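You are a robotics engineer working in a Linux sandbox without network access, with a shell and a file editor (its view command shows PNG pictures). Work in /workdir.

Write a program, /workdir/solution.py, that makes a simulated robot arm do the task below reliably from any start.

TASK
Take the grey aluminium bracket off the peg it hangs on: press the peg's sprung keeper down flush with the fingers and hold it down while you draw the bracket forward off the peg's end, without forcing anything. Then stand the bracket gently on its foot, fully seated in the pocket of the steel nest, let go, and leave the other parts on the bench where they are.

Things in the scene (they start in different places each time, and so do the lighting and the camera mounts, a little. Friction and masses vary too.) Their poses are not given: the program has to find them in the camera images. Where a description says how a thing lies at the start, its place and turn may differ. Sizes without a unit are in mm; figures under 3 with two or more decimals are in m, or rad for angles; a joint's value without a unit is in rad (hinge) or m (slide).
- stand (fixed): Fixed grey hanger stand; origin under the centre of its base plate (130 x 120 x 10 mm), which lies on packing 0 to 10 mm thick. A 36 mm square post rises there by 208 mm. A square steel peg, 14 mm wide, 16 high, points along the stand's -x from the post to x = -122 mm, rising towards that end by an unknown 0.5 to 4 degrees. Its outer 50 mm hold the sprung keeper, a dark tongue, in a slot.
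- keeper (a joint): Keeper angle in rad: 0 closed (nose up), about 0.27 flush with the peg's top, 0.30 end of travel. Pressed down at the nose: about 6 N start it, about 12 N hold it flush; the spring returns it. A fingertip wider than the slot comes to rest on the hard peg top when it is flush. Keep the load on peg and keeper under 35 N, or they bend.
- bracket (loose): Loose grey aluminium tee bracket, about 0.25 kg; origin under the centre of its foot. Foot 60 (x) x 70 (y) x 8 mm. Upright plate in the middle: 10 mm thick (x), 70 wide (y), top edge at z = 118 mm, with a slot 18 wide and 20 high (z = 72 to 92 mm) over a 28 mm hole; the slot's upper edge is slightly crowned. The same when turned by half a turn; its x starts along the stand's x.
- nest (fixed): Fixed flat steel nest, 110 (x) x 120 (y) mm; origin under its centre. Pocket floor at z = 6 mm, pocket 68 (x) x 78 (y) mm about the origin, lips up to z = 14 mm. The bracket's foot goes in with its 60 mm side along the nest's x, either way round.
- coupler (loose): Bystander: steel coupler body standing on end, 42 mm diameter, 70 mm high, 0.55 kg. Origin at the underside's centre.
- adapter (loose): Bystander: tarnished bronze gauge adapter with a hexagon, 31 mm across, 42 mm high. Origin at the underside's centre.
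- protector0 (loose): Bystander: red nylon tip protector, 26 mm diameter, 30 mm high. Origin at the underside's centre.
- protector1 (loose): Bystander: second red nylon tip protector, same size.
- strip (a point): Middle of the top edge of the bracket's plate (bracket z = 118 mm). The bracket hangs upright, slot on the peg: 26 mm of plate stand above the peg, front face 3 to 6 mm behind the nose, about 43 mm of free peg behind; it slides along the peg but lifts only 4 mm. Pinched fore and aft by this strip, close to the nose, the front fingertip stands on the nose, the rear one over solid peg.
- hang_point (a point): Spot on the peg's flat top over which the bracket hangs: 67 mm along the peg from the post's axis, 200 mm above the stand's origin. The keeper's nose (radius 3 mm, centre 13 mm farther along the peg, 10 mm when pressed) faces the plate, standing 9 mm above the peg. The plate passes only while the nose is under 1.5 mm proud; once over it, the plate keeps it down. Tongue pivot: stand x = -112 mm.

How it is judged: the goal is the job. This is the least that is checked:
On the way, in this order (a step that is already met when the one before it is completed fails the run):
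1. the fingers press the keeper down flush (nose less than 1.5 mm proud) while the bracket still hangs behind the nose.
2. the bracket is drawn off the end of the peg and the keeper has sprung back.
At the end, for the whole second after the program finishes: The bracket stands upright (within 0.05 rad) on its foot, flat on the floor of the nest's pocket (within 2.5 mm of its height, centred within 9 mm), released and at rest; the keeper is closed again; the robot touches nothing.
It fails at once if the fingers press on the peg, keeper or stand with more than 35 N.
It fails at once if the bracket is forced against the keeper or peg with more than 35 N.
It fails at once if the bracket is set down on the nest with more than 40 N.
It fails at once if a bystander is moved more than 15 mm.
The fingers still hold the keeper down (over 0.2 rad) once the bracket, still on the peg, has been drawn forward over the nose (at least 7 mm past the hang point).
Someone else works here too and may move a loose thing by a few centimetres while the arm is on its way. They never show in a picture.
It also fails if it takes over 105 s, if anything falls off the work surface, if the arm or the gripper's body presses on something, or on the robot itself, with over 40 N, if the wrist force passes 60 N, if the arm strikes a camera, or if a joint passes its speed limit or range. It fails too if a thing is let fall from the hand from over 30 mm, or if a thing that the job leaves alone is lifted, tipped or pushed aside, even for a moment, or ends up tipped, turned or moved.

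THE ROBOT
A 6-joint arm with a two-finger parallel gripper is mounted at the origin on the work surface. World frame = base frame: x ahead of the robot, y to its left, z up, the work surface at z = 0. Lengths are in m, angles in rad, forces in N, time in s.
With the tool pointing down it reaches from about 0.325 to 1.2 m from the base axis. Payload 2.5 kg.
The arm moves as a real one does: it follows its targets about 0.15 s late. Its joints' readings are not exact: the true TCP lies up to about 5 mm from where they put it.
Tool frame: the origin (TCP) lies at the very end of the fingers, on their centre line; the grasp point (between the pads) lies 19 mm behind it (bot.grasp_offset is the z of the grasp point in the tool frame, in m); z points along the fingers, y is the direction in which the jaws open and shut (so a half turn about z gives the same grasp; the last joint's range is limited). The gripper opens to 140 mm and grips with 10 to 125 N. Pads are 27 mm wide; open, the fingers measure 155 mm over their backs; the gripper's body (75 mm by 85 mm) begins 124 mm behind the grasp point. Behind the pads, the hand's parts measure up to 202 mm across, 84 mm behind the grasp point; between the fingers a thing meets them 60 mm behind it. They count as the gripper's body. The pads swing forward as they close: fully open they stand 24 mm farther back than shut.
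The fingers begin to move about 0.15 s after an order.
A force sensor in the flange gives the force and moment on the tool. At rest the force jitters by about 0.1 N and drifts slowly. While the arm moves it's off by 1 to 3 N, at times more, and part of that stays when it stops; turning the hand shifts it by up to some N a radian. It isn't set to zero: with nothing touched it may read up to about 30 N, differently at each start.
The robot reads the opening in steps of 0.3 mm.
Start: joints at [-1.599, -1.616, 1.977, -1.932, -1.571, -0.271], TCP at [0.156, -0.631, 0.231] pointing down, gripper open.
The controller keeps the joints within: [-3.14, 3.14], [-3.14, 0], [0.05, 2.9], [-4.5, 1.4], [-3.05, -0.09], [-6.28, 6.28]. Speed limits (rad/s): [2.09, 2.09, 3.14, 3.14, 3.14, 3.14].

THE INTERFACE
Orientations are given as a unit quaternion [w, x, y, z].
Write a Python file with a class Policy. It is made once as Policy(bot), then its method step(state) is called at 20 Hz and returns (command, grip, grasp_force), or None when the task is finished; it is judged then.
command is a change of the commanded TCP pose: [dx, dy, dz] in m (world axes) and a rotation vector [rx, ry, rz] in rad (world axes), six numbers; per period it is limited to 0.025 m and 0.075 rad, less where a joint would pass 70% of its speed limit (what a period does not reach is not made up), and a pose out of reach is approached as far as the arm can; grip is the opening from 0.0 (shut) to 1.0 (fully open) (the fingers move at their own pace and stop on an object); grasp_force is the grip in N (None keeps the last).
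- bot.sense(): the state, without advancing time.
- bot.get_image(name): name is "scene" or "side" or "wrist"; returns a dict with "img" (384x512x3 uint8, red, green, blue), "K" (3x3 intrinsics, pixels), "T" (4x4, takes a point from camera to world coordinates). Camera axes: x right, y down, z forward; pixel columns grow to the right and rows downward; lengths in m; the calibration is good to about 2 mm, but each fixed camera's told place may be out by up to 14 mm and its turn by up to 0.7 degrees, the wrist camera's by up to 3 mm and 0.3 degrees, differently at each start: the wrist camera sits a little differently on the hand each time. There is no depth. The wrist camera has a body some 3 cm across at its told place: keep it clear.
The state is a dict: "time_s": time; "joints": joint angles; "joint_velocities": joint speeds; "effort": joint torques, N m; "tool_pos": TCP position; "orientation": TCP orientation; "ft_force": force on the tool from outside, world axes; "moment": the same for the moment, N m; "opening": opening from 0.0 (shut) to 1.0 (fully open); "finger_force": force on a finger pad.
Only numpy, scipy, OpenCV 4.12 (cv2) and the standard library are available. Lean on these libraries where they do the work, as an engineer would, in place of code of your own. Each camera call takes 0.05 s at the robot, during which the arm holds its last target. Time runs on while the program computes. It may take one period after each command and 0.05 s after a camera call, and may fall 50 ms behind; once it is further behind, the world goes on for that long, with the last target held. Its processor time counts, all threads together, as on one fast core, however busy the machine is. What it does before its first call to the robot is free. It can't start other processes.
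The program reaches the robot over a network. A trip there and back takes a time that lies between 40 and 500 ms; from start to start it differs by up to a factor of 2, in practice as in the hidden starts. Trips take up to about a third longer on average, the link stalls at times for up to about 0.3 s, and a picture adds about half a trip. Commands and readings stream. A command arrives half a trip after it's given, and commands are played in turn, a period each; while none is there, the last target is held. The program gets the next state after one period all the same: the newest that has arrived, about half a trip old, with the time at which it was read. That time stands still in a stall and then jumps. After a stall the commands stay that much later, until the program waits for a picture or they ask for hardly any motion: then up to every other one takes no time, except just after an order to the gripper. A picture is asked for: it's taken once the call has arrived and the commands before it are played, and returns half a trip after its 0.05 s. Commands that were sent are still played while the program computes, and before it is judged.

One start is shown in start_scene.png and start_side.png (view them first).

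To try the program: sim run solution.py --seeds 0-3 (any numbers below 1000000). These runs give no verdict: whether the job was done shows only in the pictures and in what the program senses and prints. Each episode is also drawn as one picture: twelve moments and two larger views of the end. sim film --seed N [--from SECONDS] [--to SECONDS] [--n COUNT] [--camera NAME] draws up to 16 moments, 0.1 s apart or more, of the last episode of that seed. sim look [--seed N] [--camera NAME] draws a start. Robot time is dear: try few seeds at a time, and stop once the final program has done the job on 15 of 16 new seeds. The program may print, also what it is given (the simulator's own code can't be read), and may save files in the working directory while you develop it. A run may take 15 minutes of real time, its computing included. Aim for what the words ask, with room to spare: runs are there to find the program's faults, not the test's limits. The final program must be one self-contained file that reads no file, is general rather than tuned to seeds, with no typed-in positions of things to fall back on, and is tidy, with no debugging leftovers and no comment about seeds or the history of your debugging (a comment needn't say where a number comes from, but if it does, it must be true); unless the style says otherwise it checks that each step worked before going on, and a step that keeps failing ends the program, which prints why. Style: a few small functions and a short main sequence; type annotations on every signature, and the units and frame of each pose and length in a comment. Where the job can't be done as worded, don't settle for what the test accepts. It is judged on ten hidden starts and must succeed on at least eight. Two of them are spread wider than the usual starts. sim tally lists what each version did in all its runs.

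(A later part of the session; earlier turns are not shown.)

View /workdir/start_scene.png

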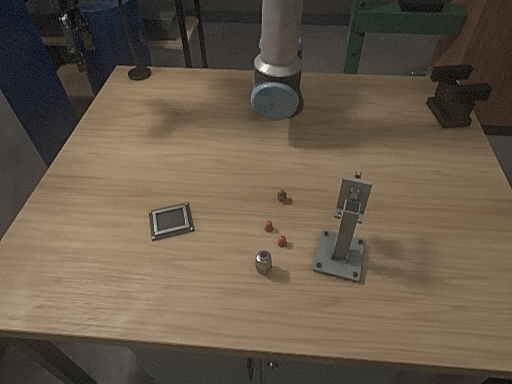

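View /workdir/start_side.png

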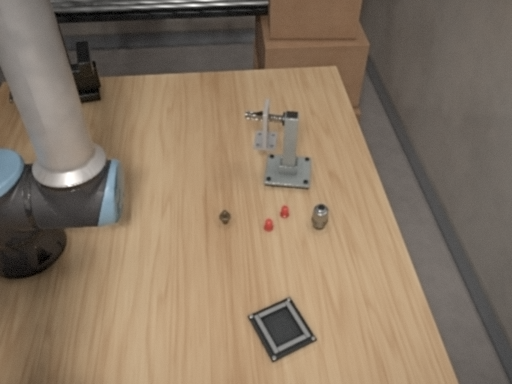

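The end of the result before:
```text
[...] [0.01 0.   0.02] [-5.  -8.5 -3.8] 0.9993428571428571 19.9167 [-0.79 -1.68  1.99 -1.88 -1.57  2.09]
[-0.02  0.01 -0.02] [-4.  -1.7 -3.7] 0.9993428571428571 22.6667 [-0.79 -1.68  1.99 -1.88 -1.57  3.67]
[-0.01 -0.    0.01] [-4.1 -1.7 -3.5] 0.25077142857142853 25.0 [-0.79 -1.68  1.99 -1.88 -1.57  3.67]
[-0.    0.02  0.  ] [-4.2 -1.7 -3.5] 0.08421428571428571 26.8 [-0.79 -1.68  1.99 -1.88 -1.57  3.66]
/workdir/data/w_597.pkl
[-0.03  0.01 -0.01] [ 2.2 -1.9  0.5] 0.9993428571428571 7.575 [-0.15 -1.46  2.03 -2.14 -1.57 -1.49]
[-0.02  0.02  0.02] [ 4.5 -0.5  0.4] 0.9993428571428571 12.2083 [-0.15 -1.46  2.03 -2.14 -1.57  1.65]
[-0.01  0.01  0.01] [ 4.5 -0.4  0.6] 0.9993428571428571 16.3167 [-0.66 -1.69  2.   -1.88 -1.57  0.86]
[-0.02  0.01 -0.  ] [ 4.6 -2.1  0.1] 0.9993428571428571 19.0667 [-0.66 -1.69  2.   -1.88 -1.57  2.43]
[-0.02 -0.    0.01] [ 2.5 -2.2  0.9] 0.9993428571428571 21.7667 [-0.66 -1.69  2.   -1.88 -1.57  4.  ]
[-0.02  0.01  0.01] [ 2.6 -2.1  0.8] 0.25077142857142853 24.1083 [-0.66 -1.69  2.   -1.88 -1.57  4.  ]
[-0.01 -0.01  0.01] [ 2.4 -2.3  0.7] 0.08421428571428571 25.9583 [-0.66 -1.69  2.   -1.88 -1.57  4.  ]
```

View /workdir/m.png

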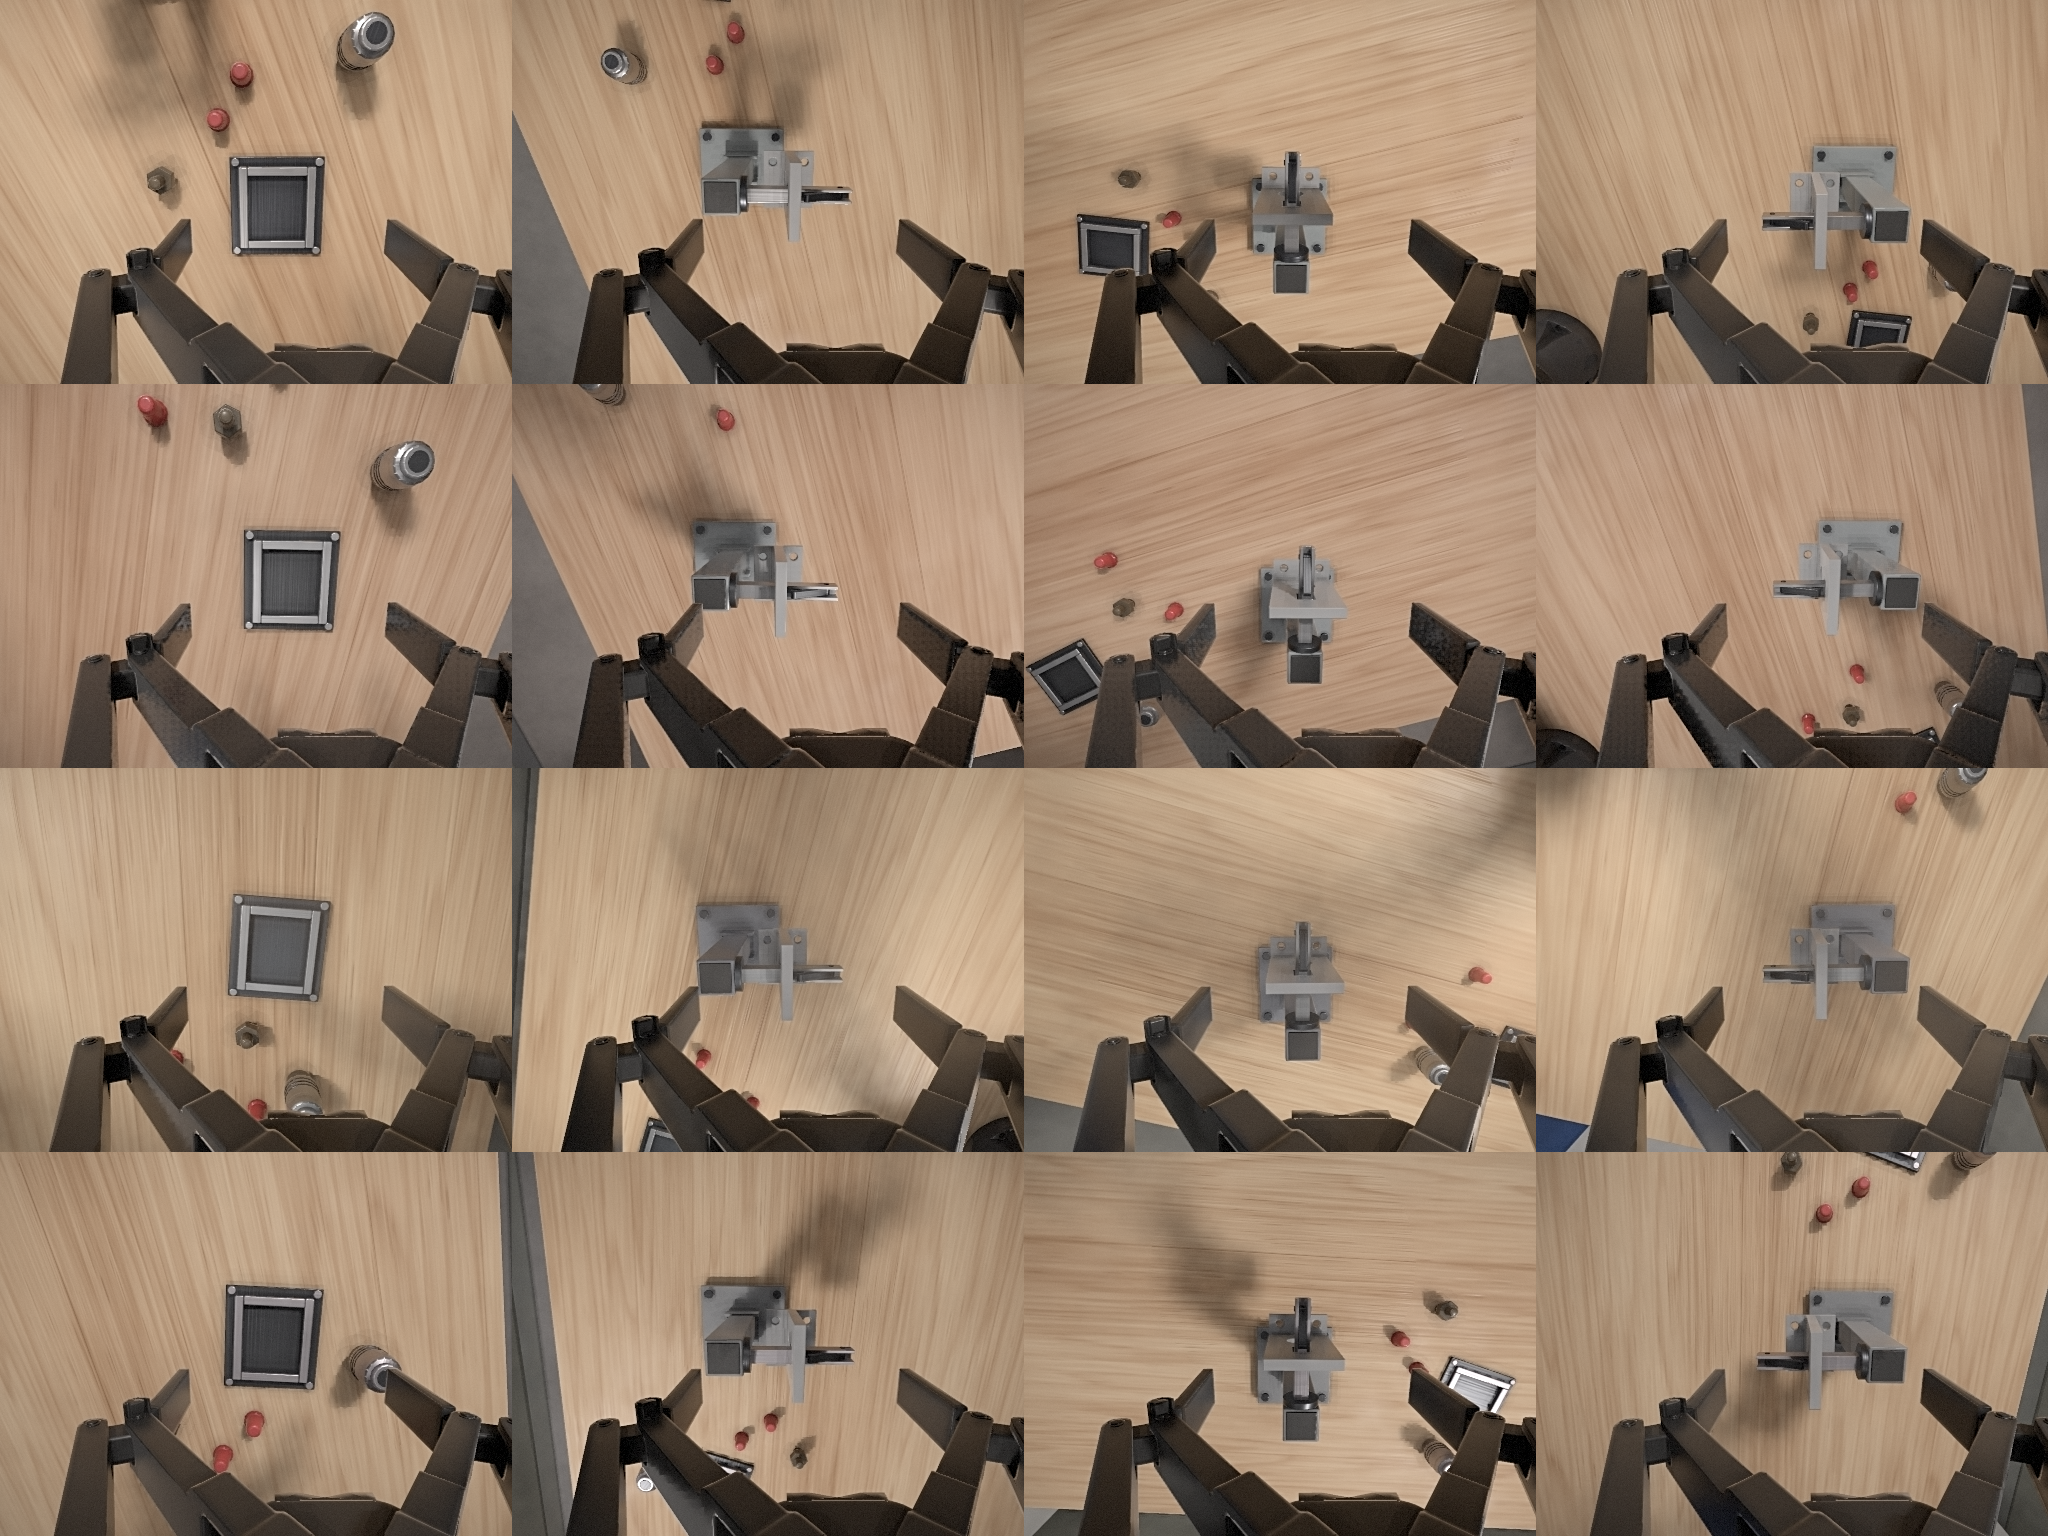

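```bash
cd /workdir; python3 - <<'E'
import pickle,glob,cv2,numpy as np
rows=[]
fs=sorted(glob.glob('/workdir/data/w_*'))
for f in fs[:3]:
    D=pickle.load(open(f,'rb'))
    rows.append(np.hstack([cv2.resize(v['img'][115:300,x:x+170,::-1],None,fx=3.6,fy=3.6,interpolation=cv2.INTER_CUBIC) for v,x in zip(D['stand'][:3],(180,190,220))]))
cv2.imwrite('/workdir/m.png',np.vstack(rows))
D=pickle.load(open(fs[0],'rb'))
a=np.hstack([v['img'][...,::-1] for v in D['stand'][3:]])
cv2.imwrite('/workdir/m2.png',np.vstack([cv2.resize(a,None,fx=1.5,fy=1.5),np.hstack([cv2.resize(pickle.load(open(f,'rb'))['nest'][0]['img'][125:265,215:355,::-1],(512,512),interpolation=cv2.INTER_CUBIC) for f in fs[:3]])]))
E
```

View /workdir/m.png

View /workdir/m2.png

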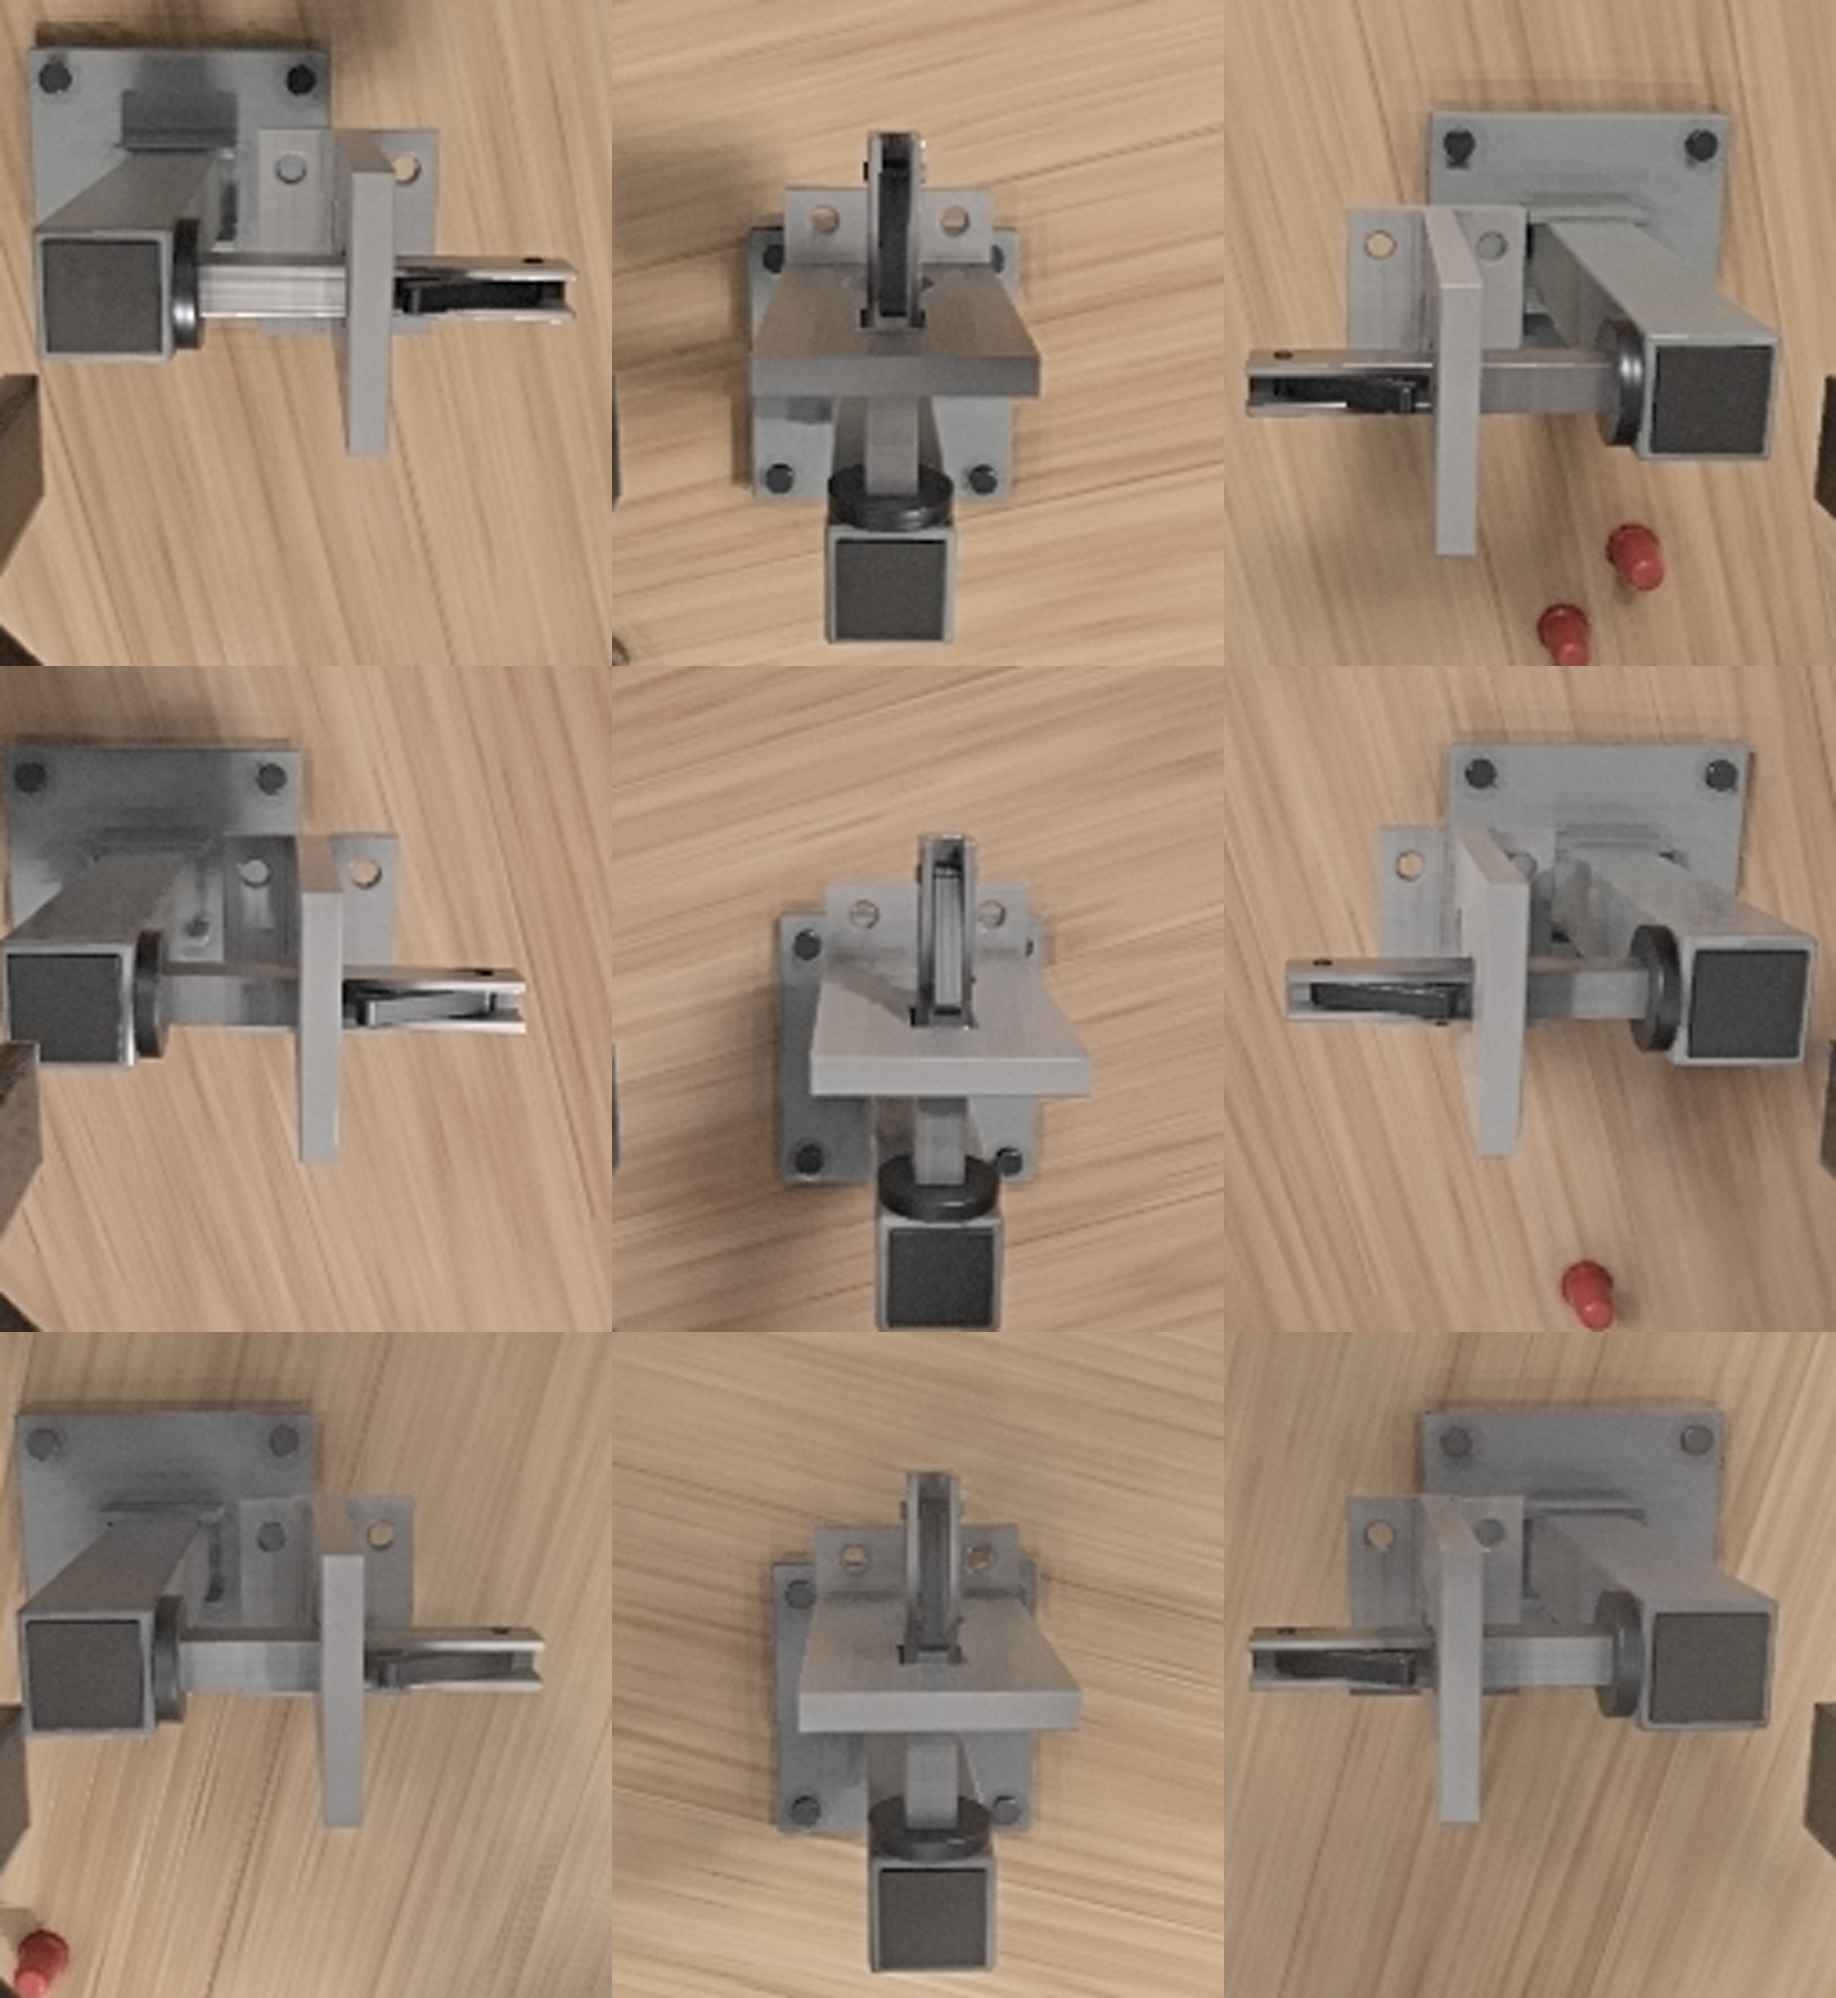

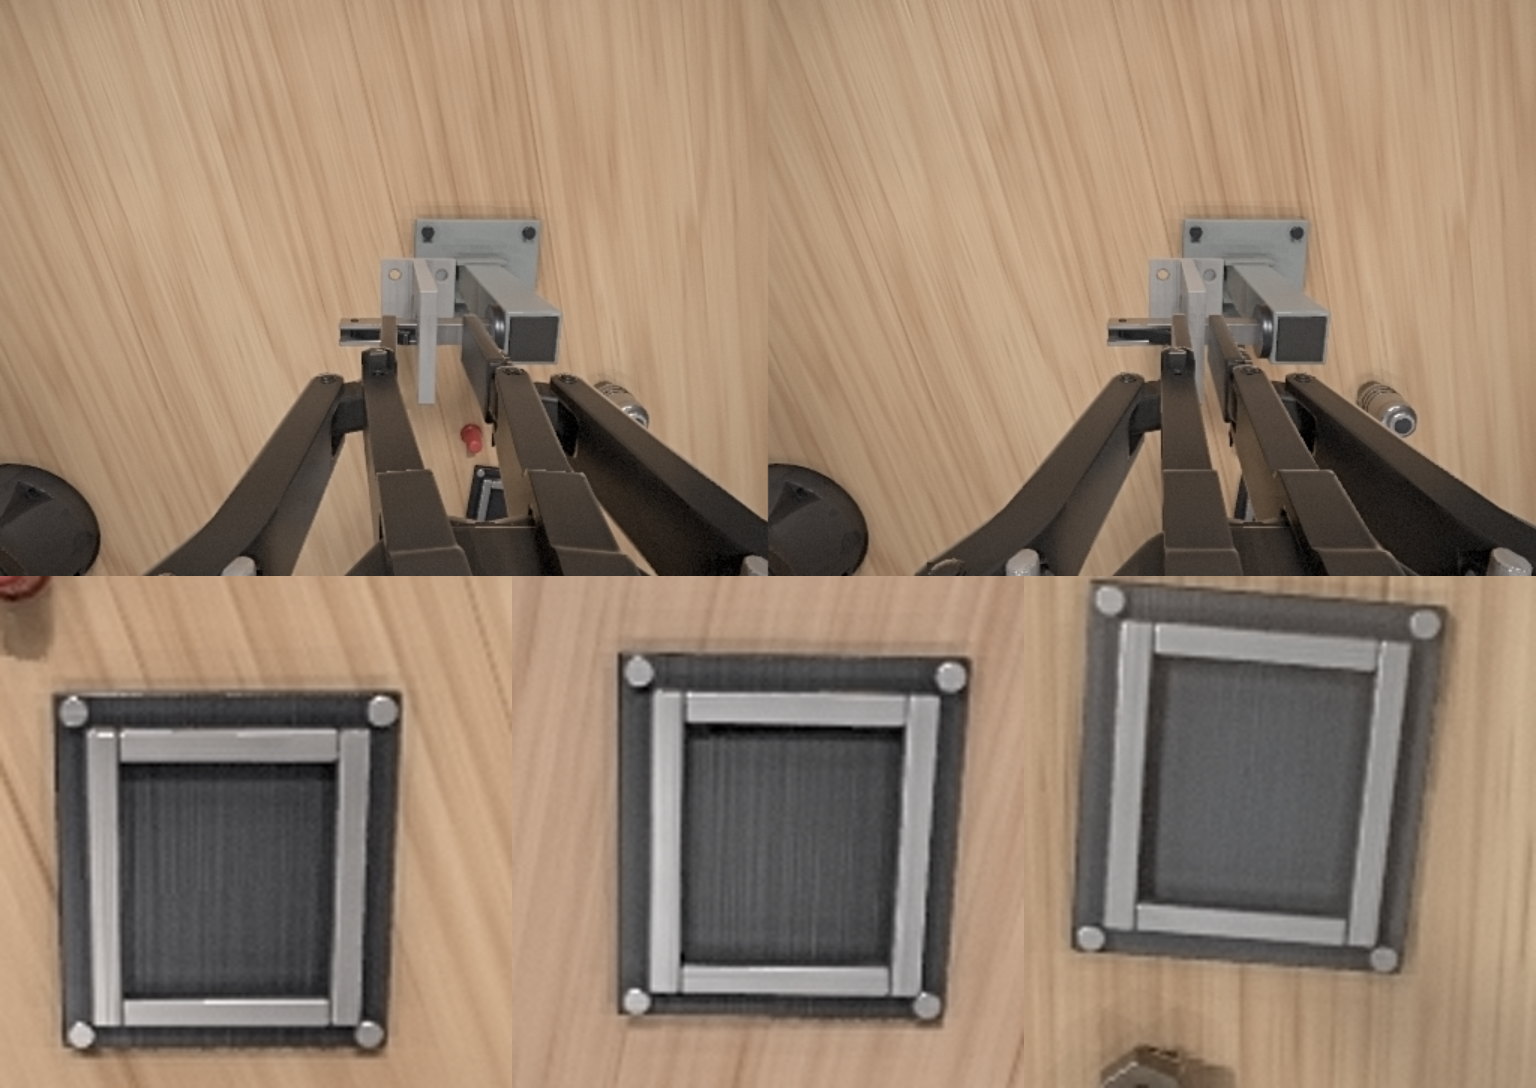

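```bash
cd /workdir; cat > vision.py <<'E'
from __future__ import annotations

import itertools
from collections.abc import Callable, Generator
from typing import Any, NamedTuple

import cv2
import numpy as np
from scipy.optimize import least_squares
from scipy.spatial.transform import Rotation

Array = np.ndarray
View = dict[str, Any]  # what bot.get_image returns
Box = tuple[Array, Array]  # pose of the centre (4x4, world, m) and half sizes (m)
Model = Callable[[Array], list[Box]]  # parameters -> the boxes that a thing is made of

MM = 0.001

# ---------------------------------------------------------------- shapes

def frame(xyz: Any, yaw: float = 0.0, pitch: float = 0.0) -> Array:
    """4x4 pose: shift by xyz (m), turn by yaw about z, then by pitch about y (rad)."""
    pose = np.eye(4)
    pose[:3, :3] = Rotation.from_euler("ZY", [yaw, pitch]).as_matrix()
    pose[:3, 3] = xyz
    return pose


def box(pose: Array, x: tuple[float, float], y: tuple[float, float], z: tuple[float, float]) -> Box:
    """The box that spans x, y and z (mm) in the frame `pose`."""
    span = np.array([x, y, z]) * MM
    centre = pose.copy()
    centre[:, 3] = pose @ [*span.mean(axis=1), 1.0]
    return centre, (span[:, 1] - span[:, 0]) / 2


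def nest_boxes(p: Array) -> list[Box]:
    """p: origin x, y, z (world, m) and yaw (rad)."""
    nest = frame(p[:3], p[3])
    L=LIP
    return [box(nest, (-55, 55), (-60, 60), (0, 6)),
            box(nest, (-34-L, -34), (-39-L, 39+L), (6, 14)), box(nest, (34, 34+L), (-39-L, 39+L), (6, 14)),
            box(nest, (-34, 34), (-39-L, -39), (6, 14)), box(nest, (-34, 34), (39, 39+L), (6, 14))]
LIP=10
POST=218

def peg_frame(p: Array) -> Array:
    """Origin at the hang point, x along the peg towards the post, z normal to the peg's top."""
    return frame(p[:3], p[3]) @ frame([-67 * MM, 0, 200 * MM], pitch=p[4])


def stand_boxes(p: Array) -> list[Box]:
    """p: origin x, y, z (world, m), yaw and slope of the peg (rad)."""
    stand = frame(p[:3], p[3])
    return [box(stand, (-65, 65), (-60, 60), (0, 10)), box(stand, (-18, 18), (-18, 18), (10, POST)),
            box(peg_frame(p), (-55, 43), (-7, 7), (-16, 0))]


def hanging_boxes(p: Array) -> list[Box]:
    """p: as for the stand, then the bracket's x and y in the peg frame (m) and its yaw on it (rad)."""
    bracket = frame((peg_frame(p) @ [p[5], p[6], 0, 1])[:3] - [0, 0, 92 * MM], p[3] + p[7], p[8])
    bracket[:3,3]=(peg_frame(p) @ [p[5], p[6], 0, 1])[:3]-bracket[:3,2]*92*MM
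    return stand_boxes(p) + [box(bracket, (-30, 30), (-35, 35), (0, 8)),
                             box(bracket, (-5, 5), (-35, 35), (8, 118))]

# ---------------------------------------------------------------- vision

def project(view: View, points: Array) -> Array:
    """World points (..., 3; m) -> pixels (..., 2)."""
    rays = (points - view["T"][:3, 3]) @ view["T"][:3, :3] @ view["K"].T
    return rays[..., :2] / rays[..., 2:]


def sample(image: Array, pixels: Array) -> Array:
    """The image's values at pixels (rows, columns, 2)."""
    return cv2.remap(image, pixels.astype(np.float32), None, cv2.INTER_LINEAR)


def remounted(view: View, error: Array) -> View:
    """The view with its camera shifted (m) and turned (rad) by `error`, in camera axes."""
    change = frame(error[:3])
    change[:3, :3] = Rotation.from_rotvec(error[3:6]).as_matrix()
    K=view['K'].copy(); K[0,0]*=1+error[6]; K[1,1]*=1+error[6]
    return {**view, "T": view["T"] @ change, 'K':K}


class Marks(NamedTuple):
    """Points on the edges of a model that one camera sees."""
    owner: Array  # index of each point's box
    local: Array  # the point in its box's frame (homogeneous, m)
    normal: Array  # unit normal of the edge in the image

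    def place(self, boxes: list[Box]) -> Array:
        """The points in the world (m)."""
        poses = np.array([pose for pose, _ in boxes])
        return np.einsum("nij,nj->ni", poses[self.owner, :3], self.local)


def hidden(points: Array, eye: Array, boxes: list[Box]) -> Array:
    """For each point, whether a box stands between it and the eye (world, m)."""
    blocked = np.zeros(len(points), bool)
    for pose, half in boxes:
        start = (points - pose[:3, 3]) @ pose[:3, :3]
        ray = (eye - points) @ pose[:3, :3] + 1e-12
        cuts = (np.array([-1, 1])[:, None, None] * (half - 0.05 * MM) - start) / ray
        blocked |= np.maximum(cuts.min(axis=0).max(axis=1), 0) < cuts.max(axis=0).min(axis=1)
    return blocked


def visible_marks(view: View, boxes: list[Box]) -> Marks:
    """Points about 3 pixels apart on the visible edges that are outlines or border a top face."""
    eye, found = view["T"][:3, 3], []
    for index, (pose, half) in enumerate(boxes):
        local_eye = (eye - pose[:3, 3]) @ pose[:3, :3]
        for axis, signs in itertools.product(range(3), itertools.product((-1, 1), repeat=2)):
            others = np.delete(np.arange(3), axis)
            facing = signs * local_eye[others] > half[others]
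            if facing.sum() != 1 and not (facing.all() and axis!=2): continue
            ends = np.ones((2, 4))
            ends[:, others], ends[:, axis] = signs * half[others], (-half[axis], half[axis])
            along = np.diff(project(view, ends @ pose[:3].T), axis=0)[0]
            length = np.linalg.norm(along)
            for share in np.arange(2.5, length - 2.5, 3) / length:
                found.append([index, *(ends[0] + share * (ends[1] - ends[0])), -along[1] / length, along[0] / length])
    table = np.array(found)
    marks = Marks(table[:, 0].astype(int), table[:, 1:5], table[:, 5:])
    seen = ~hidden(marks.place(boxes), eye, boxes)
    return Marks(*(column[seen] for column in marks))


def gradients(view: View, blur: float) -> tuple[Array, Array]:
    """Colour gradients along the columns and rows, with hue weighted over brightness."""
    lab = cv2.cvtColor(view["img"].astype(np.float32) / 255, cv2.COLOR_RGB2Lab) * np.float32([1, 2, 2])
    lab = cv2.GaussianBlur(lab, (0, 0), blur)
    return cv2.Scharr(lab, -1, 1, 0, scale=1 / 32), cv2.Scharr(lab, -1, 0, 1, scale=1 / 32)


def contrast(grads: tuple[Array, Array], pixels: Array, normal: Array) -> Array:
    """Edge strength at pixels (candidates, marks, 2) across each mark's normal."""
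    normal=normal.astype(np.float32)
    across = sample(grads[0], pixels) * normal[:, :1] + sample(grads[1], pixels) * normal[:, 1:]
    return np.linalg.norm(across, axis=-1)


def locate(view: View, model: Model, p: Array, yaw_span: float) -> Array:
    """Search x, y and yaw round the parameters p for the best match in one view."""
    grads, marks = gradients(view, 1.5), visible_marks(view, model(p))
    marks = Marks(*(column[::2] for column in marks))
    shifts = np.array(list(itertools.product(np.arange(-26, 27, 2), np.arange(-26, 27, 2), [0]))) * MM
    best, found = 0.0, p
    for turn in np.arange(-yaw_span, yaw_span + 0.001, 0.035):
        turned = p + turn * np.eye(len(p))[3]
        pixels = project(view, marks.place(model(turned)) + shifts[:, None])
        score = np.tanh(contrast(grads, pixels, marks.normal) / 5).mean(axis=1)
        if score.max() > best:
            turned[:3] += shifts[score.argmax()]
            best, found = score.max(), turned
    return found


def snap(grads: tuple[Array, Array], pixels: Array, normal: Array, reach: float) -> tuple[Array, Array]:
    """Move each pixel along its normal onto an image edge; also says which found one."""
    steps = np.arange(-reach - 0.25, reach + 0.3, 0.25)[:, None]
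    strength = contrast(grads, pixels + steps[..., None] * normal, normal)
    peak = (strength[1:-1] >= strength[:-2]) & (strength[1:-1] > strength[2:]) & (strength[1:-1] > 2.5)
    best = (peak * strength[1:-1] / (1 + (steps[1:-1] / reach) ** 2)).argmax(axis=0)
    return pixels + steps[1:-1][best] * normal, peak.any(axis=0)

MOUNT_SIGMA=np.array([2*MM]*3+[.003]*3+[.01])

def fit(views, model, starts, p, sigma, reaches=(4,3,2,1.5)):
    n=len(p)
    prior=np.r_[p,np.zeros(7)]; sig=np.r_[sigma,MOUNT_SIGMA]
    grads=[gradients(v,.7) for v in views]
    x=prior.copy()
    poses=[(v,s) for v,s in zip(views,starts)]
    for reach in reaches:
        obs=[]
        for g,(v,s) in zip(grads,poses):
            m=visible_marks(v,model(s))
            obs.append((m,*snap(g,project(v,m.place(model(s))),m.normal,reach)))
        def res(u):
            x=prior+u*sig; b=model(x[:n]); out=[u*.3]
            for v,(m,px,ok) in zip(views,obs):
                out.append(((project(remounted(v,x[n:]),m.place(b))-px)*m.normal).sum(1)[ok])
            return np.concatenate(out)
        u=(x-prior)/sig
        if reach==reaches[0]: u=least_squares(res,u,max_nfev=5).x
        r=least_squares(res,u,loss='cauchy',f_scale=reach/4,max_nfev=12,ftol=1e-4)
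        x=prior+r.x*sig
        poses=[(remounted(v,x[n:]),x[:n]) for v in views]
    support=(abs(r.fun[n+7:])<1).sum()/sum(len(o[2]) for o in obs)
    return x[:n],x[n:],support,obs,np.median(abs(r.fun[n+7:]))
E
cat > vt.py <<'E'
from vision import *
import vision,pickle,glob,time
np.set_printoptions(precision=2,suppress=True,linewidth=150)
def draw(v,model,p,err,ob,S=4):
    vv=remounted(v,err); m,px,ok=ob; q=project(vv,m.place(model(p)))
    c=((q.min(0)+q.max(0))/2).astype(int)-80
    im=cv2.resize(v['img'][c[1]:c[1]+160,c[0]:c[0]+160,::-1],None,fx=S,fy=S,interpolation=cv2.INTER_CUBIC)
    r=((q-px)*m.normal).sum(1)
    for a,o,e in zip(q,ok,r): cv2.circle(im,tuple(((a-c+.5)*S-.5).round().astype(int)),1,(0,255,0) if o and abs(e)<.4 else (0,255,255) if o and abs(e)<1 else (0,0,255),-1)
    return im
if __name__=='__main__':
  rows=[];nr=[]
  for f in sorted(glob.glob('data/w_*')):
    D=pickle.load(open(f,'rb')); n,s=D['coarse'][0],D['coarse'][-1]
    t=time.time()
    p=np.array([*n[1],0,n[2]]); st=[locate(v,nest_boxes,p,.14) for v in D['nest']]
    p,e,sup,ob,med=fit(D['nest'],nest_boxes,st,np.mean(st,0),np.array([.02,.02,.004,.1]))
    print(f,'nest',p*1000,e*1000,sup,med,time.time()-t); nr.append(draw(D['nest'][0],nest_boxes,p,e,ob[0],3))
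    V=D['stand'][:3]; t=time.time()
    p=np.array([*s[1],.005,s[2],.04,0,0,0,0]); st=[locate(v,hanging_boxes,p,.14) for v in V]; t1=time.time()-t
    for idx in ([0,2],[0,1,2]):
        p,e,sup,ob,med=fit([V[i] for i in idx],hanging_boxes,[st[i] for i in idx],np.mean(st,0),np.array([.02,.02,.005,.1,.02,.003,.002,.03,.03]))
        print('  stand',p*1000,e*1000,round(sup,2),round(med,2),round(t1,2),round(time.time()-t,2))
    rows.append(np.hstack([draw(v,hanging_boxes,p,e,o) for v,o in zip(V,ob)]))
  cv2.imwrite('m.png',np.vstack(rows[:2]+[np.hstack(nr)]))
E
OMP_NUM_THREADS=1 python3 vt.py
```

View /workdir/m.png

```text
data/w_13800.pkl nest [ 609.49 -118.72    0.61 -360.65] [-1.01 -1.75 -0.12  0.02  1.51  0.42 -1.69] 0.8901734104046243 0.4373872389060994 0.38426971435546875
  stand [ 622.81  191.78    5.15 -248.37   41.06   -0.42   -0.14    5.11   -3.53] [-0.61 -3.5  -0.25 -1.87 -0.34 -0.03  7.52] 0.78 0.25 0.3 0.45
  stand [ 622.65  191.83    6.98 -248.23   39.4    -0.27   -0.19    3.88   -1.63] [-0.25 -3.07  0.01 -1.9  -1.17 -0.26  3.96] 0.78 0.28 0.3 0.63
data/w_16044.pkl nest [ 682.24 -177.8     1.71  179.16] [ 0.39 -0.68  0.25  2.   -0.65 -0.23 -4.21] 0.8539458186101295 0.2918988059038319 0.31128525733947754
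  stand [ 664.07  244.91    4.66 -289.36   57.7     0.06    0.15   -4.44   -1.62] [-1.4  -1.92 -0.34 -2.72  4.59  0.57 -7.41] 0.74 0.25 0.32 0.47
  stand [ 663.84  245.      1.8  -289.26   61.87    0.21    0.24   -0.3    -2.64] [-1.45 -1.75 -0.75 -0.14  4.72  0.57  3.71] 0.72 0.26 0.32 0.65
data/w_4140.pkl nest [652.33 151.03  -1.77 -72.67] [  2.8   -5.33  -0.67 -10.54  -0.93  -0.5   13.34] 0.8541905855338691 0.43275172365437 0.30673980712890625
  stand [ 613.69 -283.57   -5.15  264.96   10.46    0.23   -0.07    2.64   -0.93] [ 1.36 -2.13 -0.83  3.03  2.96  0.19 24.8 ] 0.79 0.24 0.31 0.46
  stand [ 613.58 -283.55   -2.49  265.09   12.17    0.33   -0.16    4.83   -1.12] [ 1.12 -1.87 -0.88  1.8   3.78  0.22 16.25] 0.77 0.25 0.31 0.65
data/w_597.pkl nest [ 682.62   80.56    1.72 -275.21] [ 0.28  0.51  0.53  1.06  1.51  0.27 -2.02] 0.8505747126436781 0.28918345263731166 0.3095228672027588
  stand [ 639.91 -225.76    3.95   48.24   34.05   -1.02    0.28    1.56   -2.82] [-1.17 -1.33 -0.42  0.15  4.29  0.56 15.49] 0.77 0.26 0.3 0.44
  stand [ 639.74 -225.9     4.91   46.67   29.28   -0.8     0.2     1.61   -1.09] [-1.15 -1.2  -0.25 -0.16  4.63  0.56 13.83] 0.77 0.26 0.3 0.62
```

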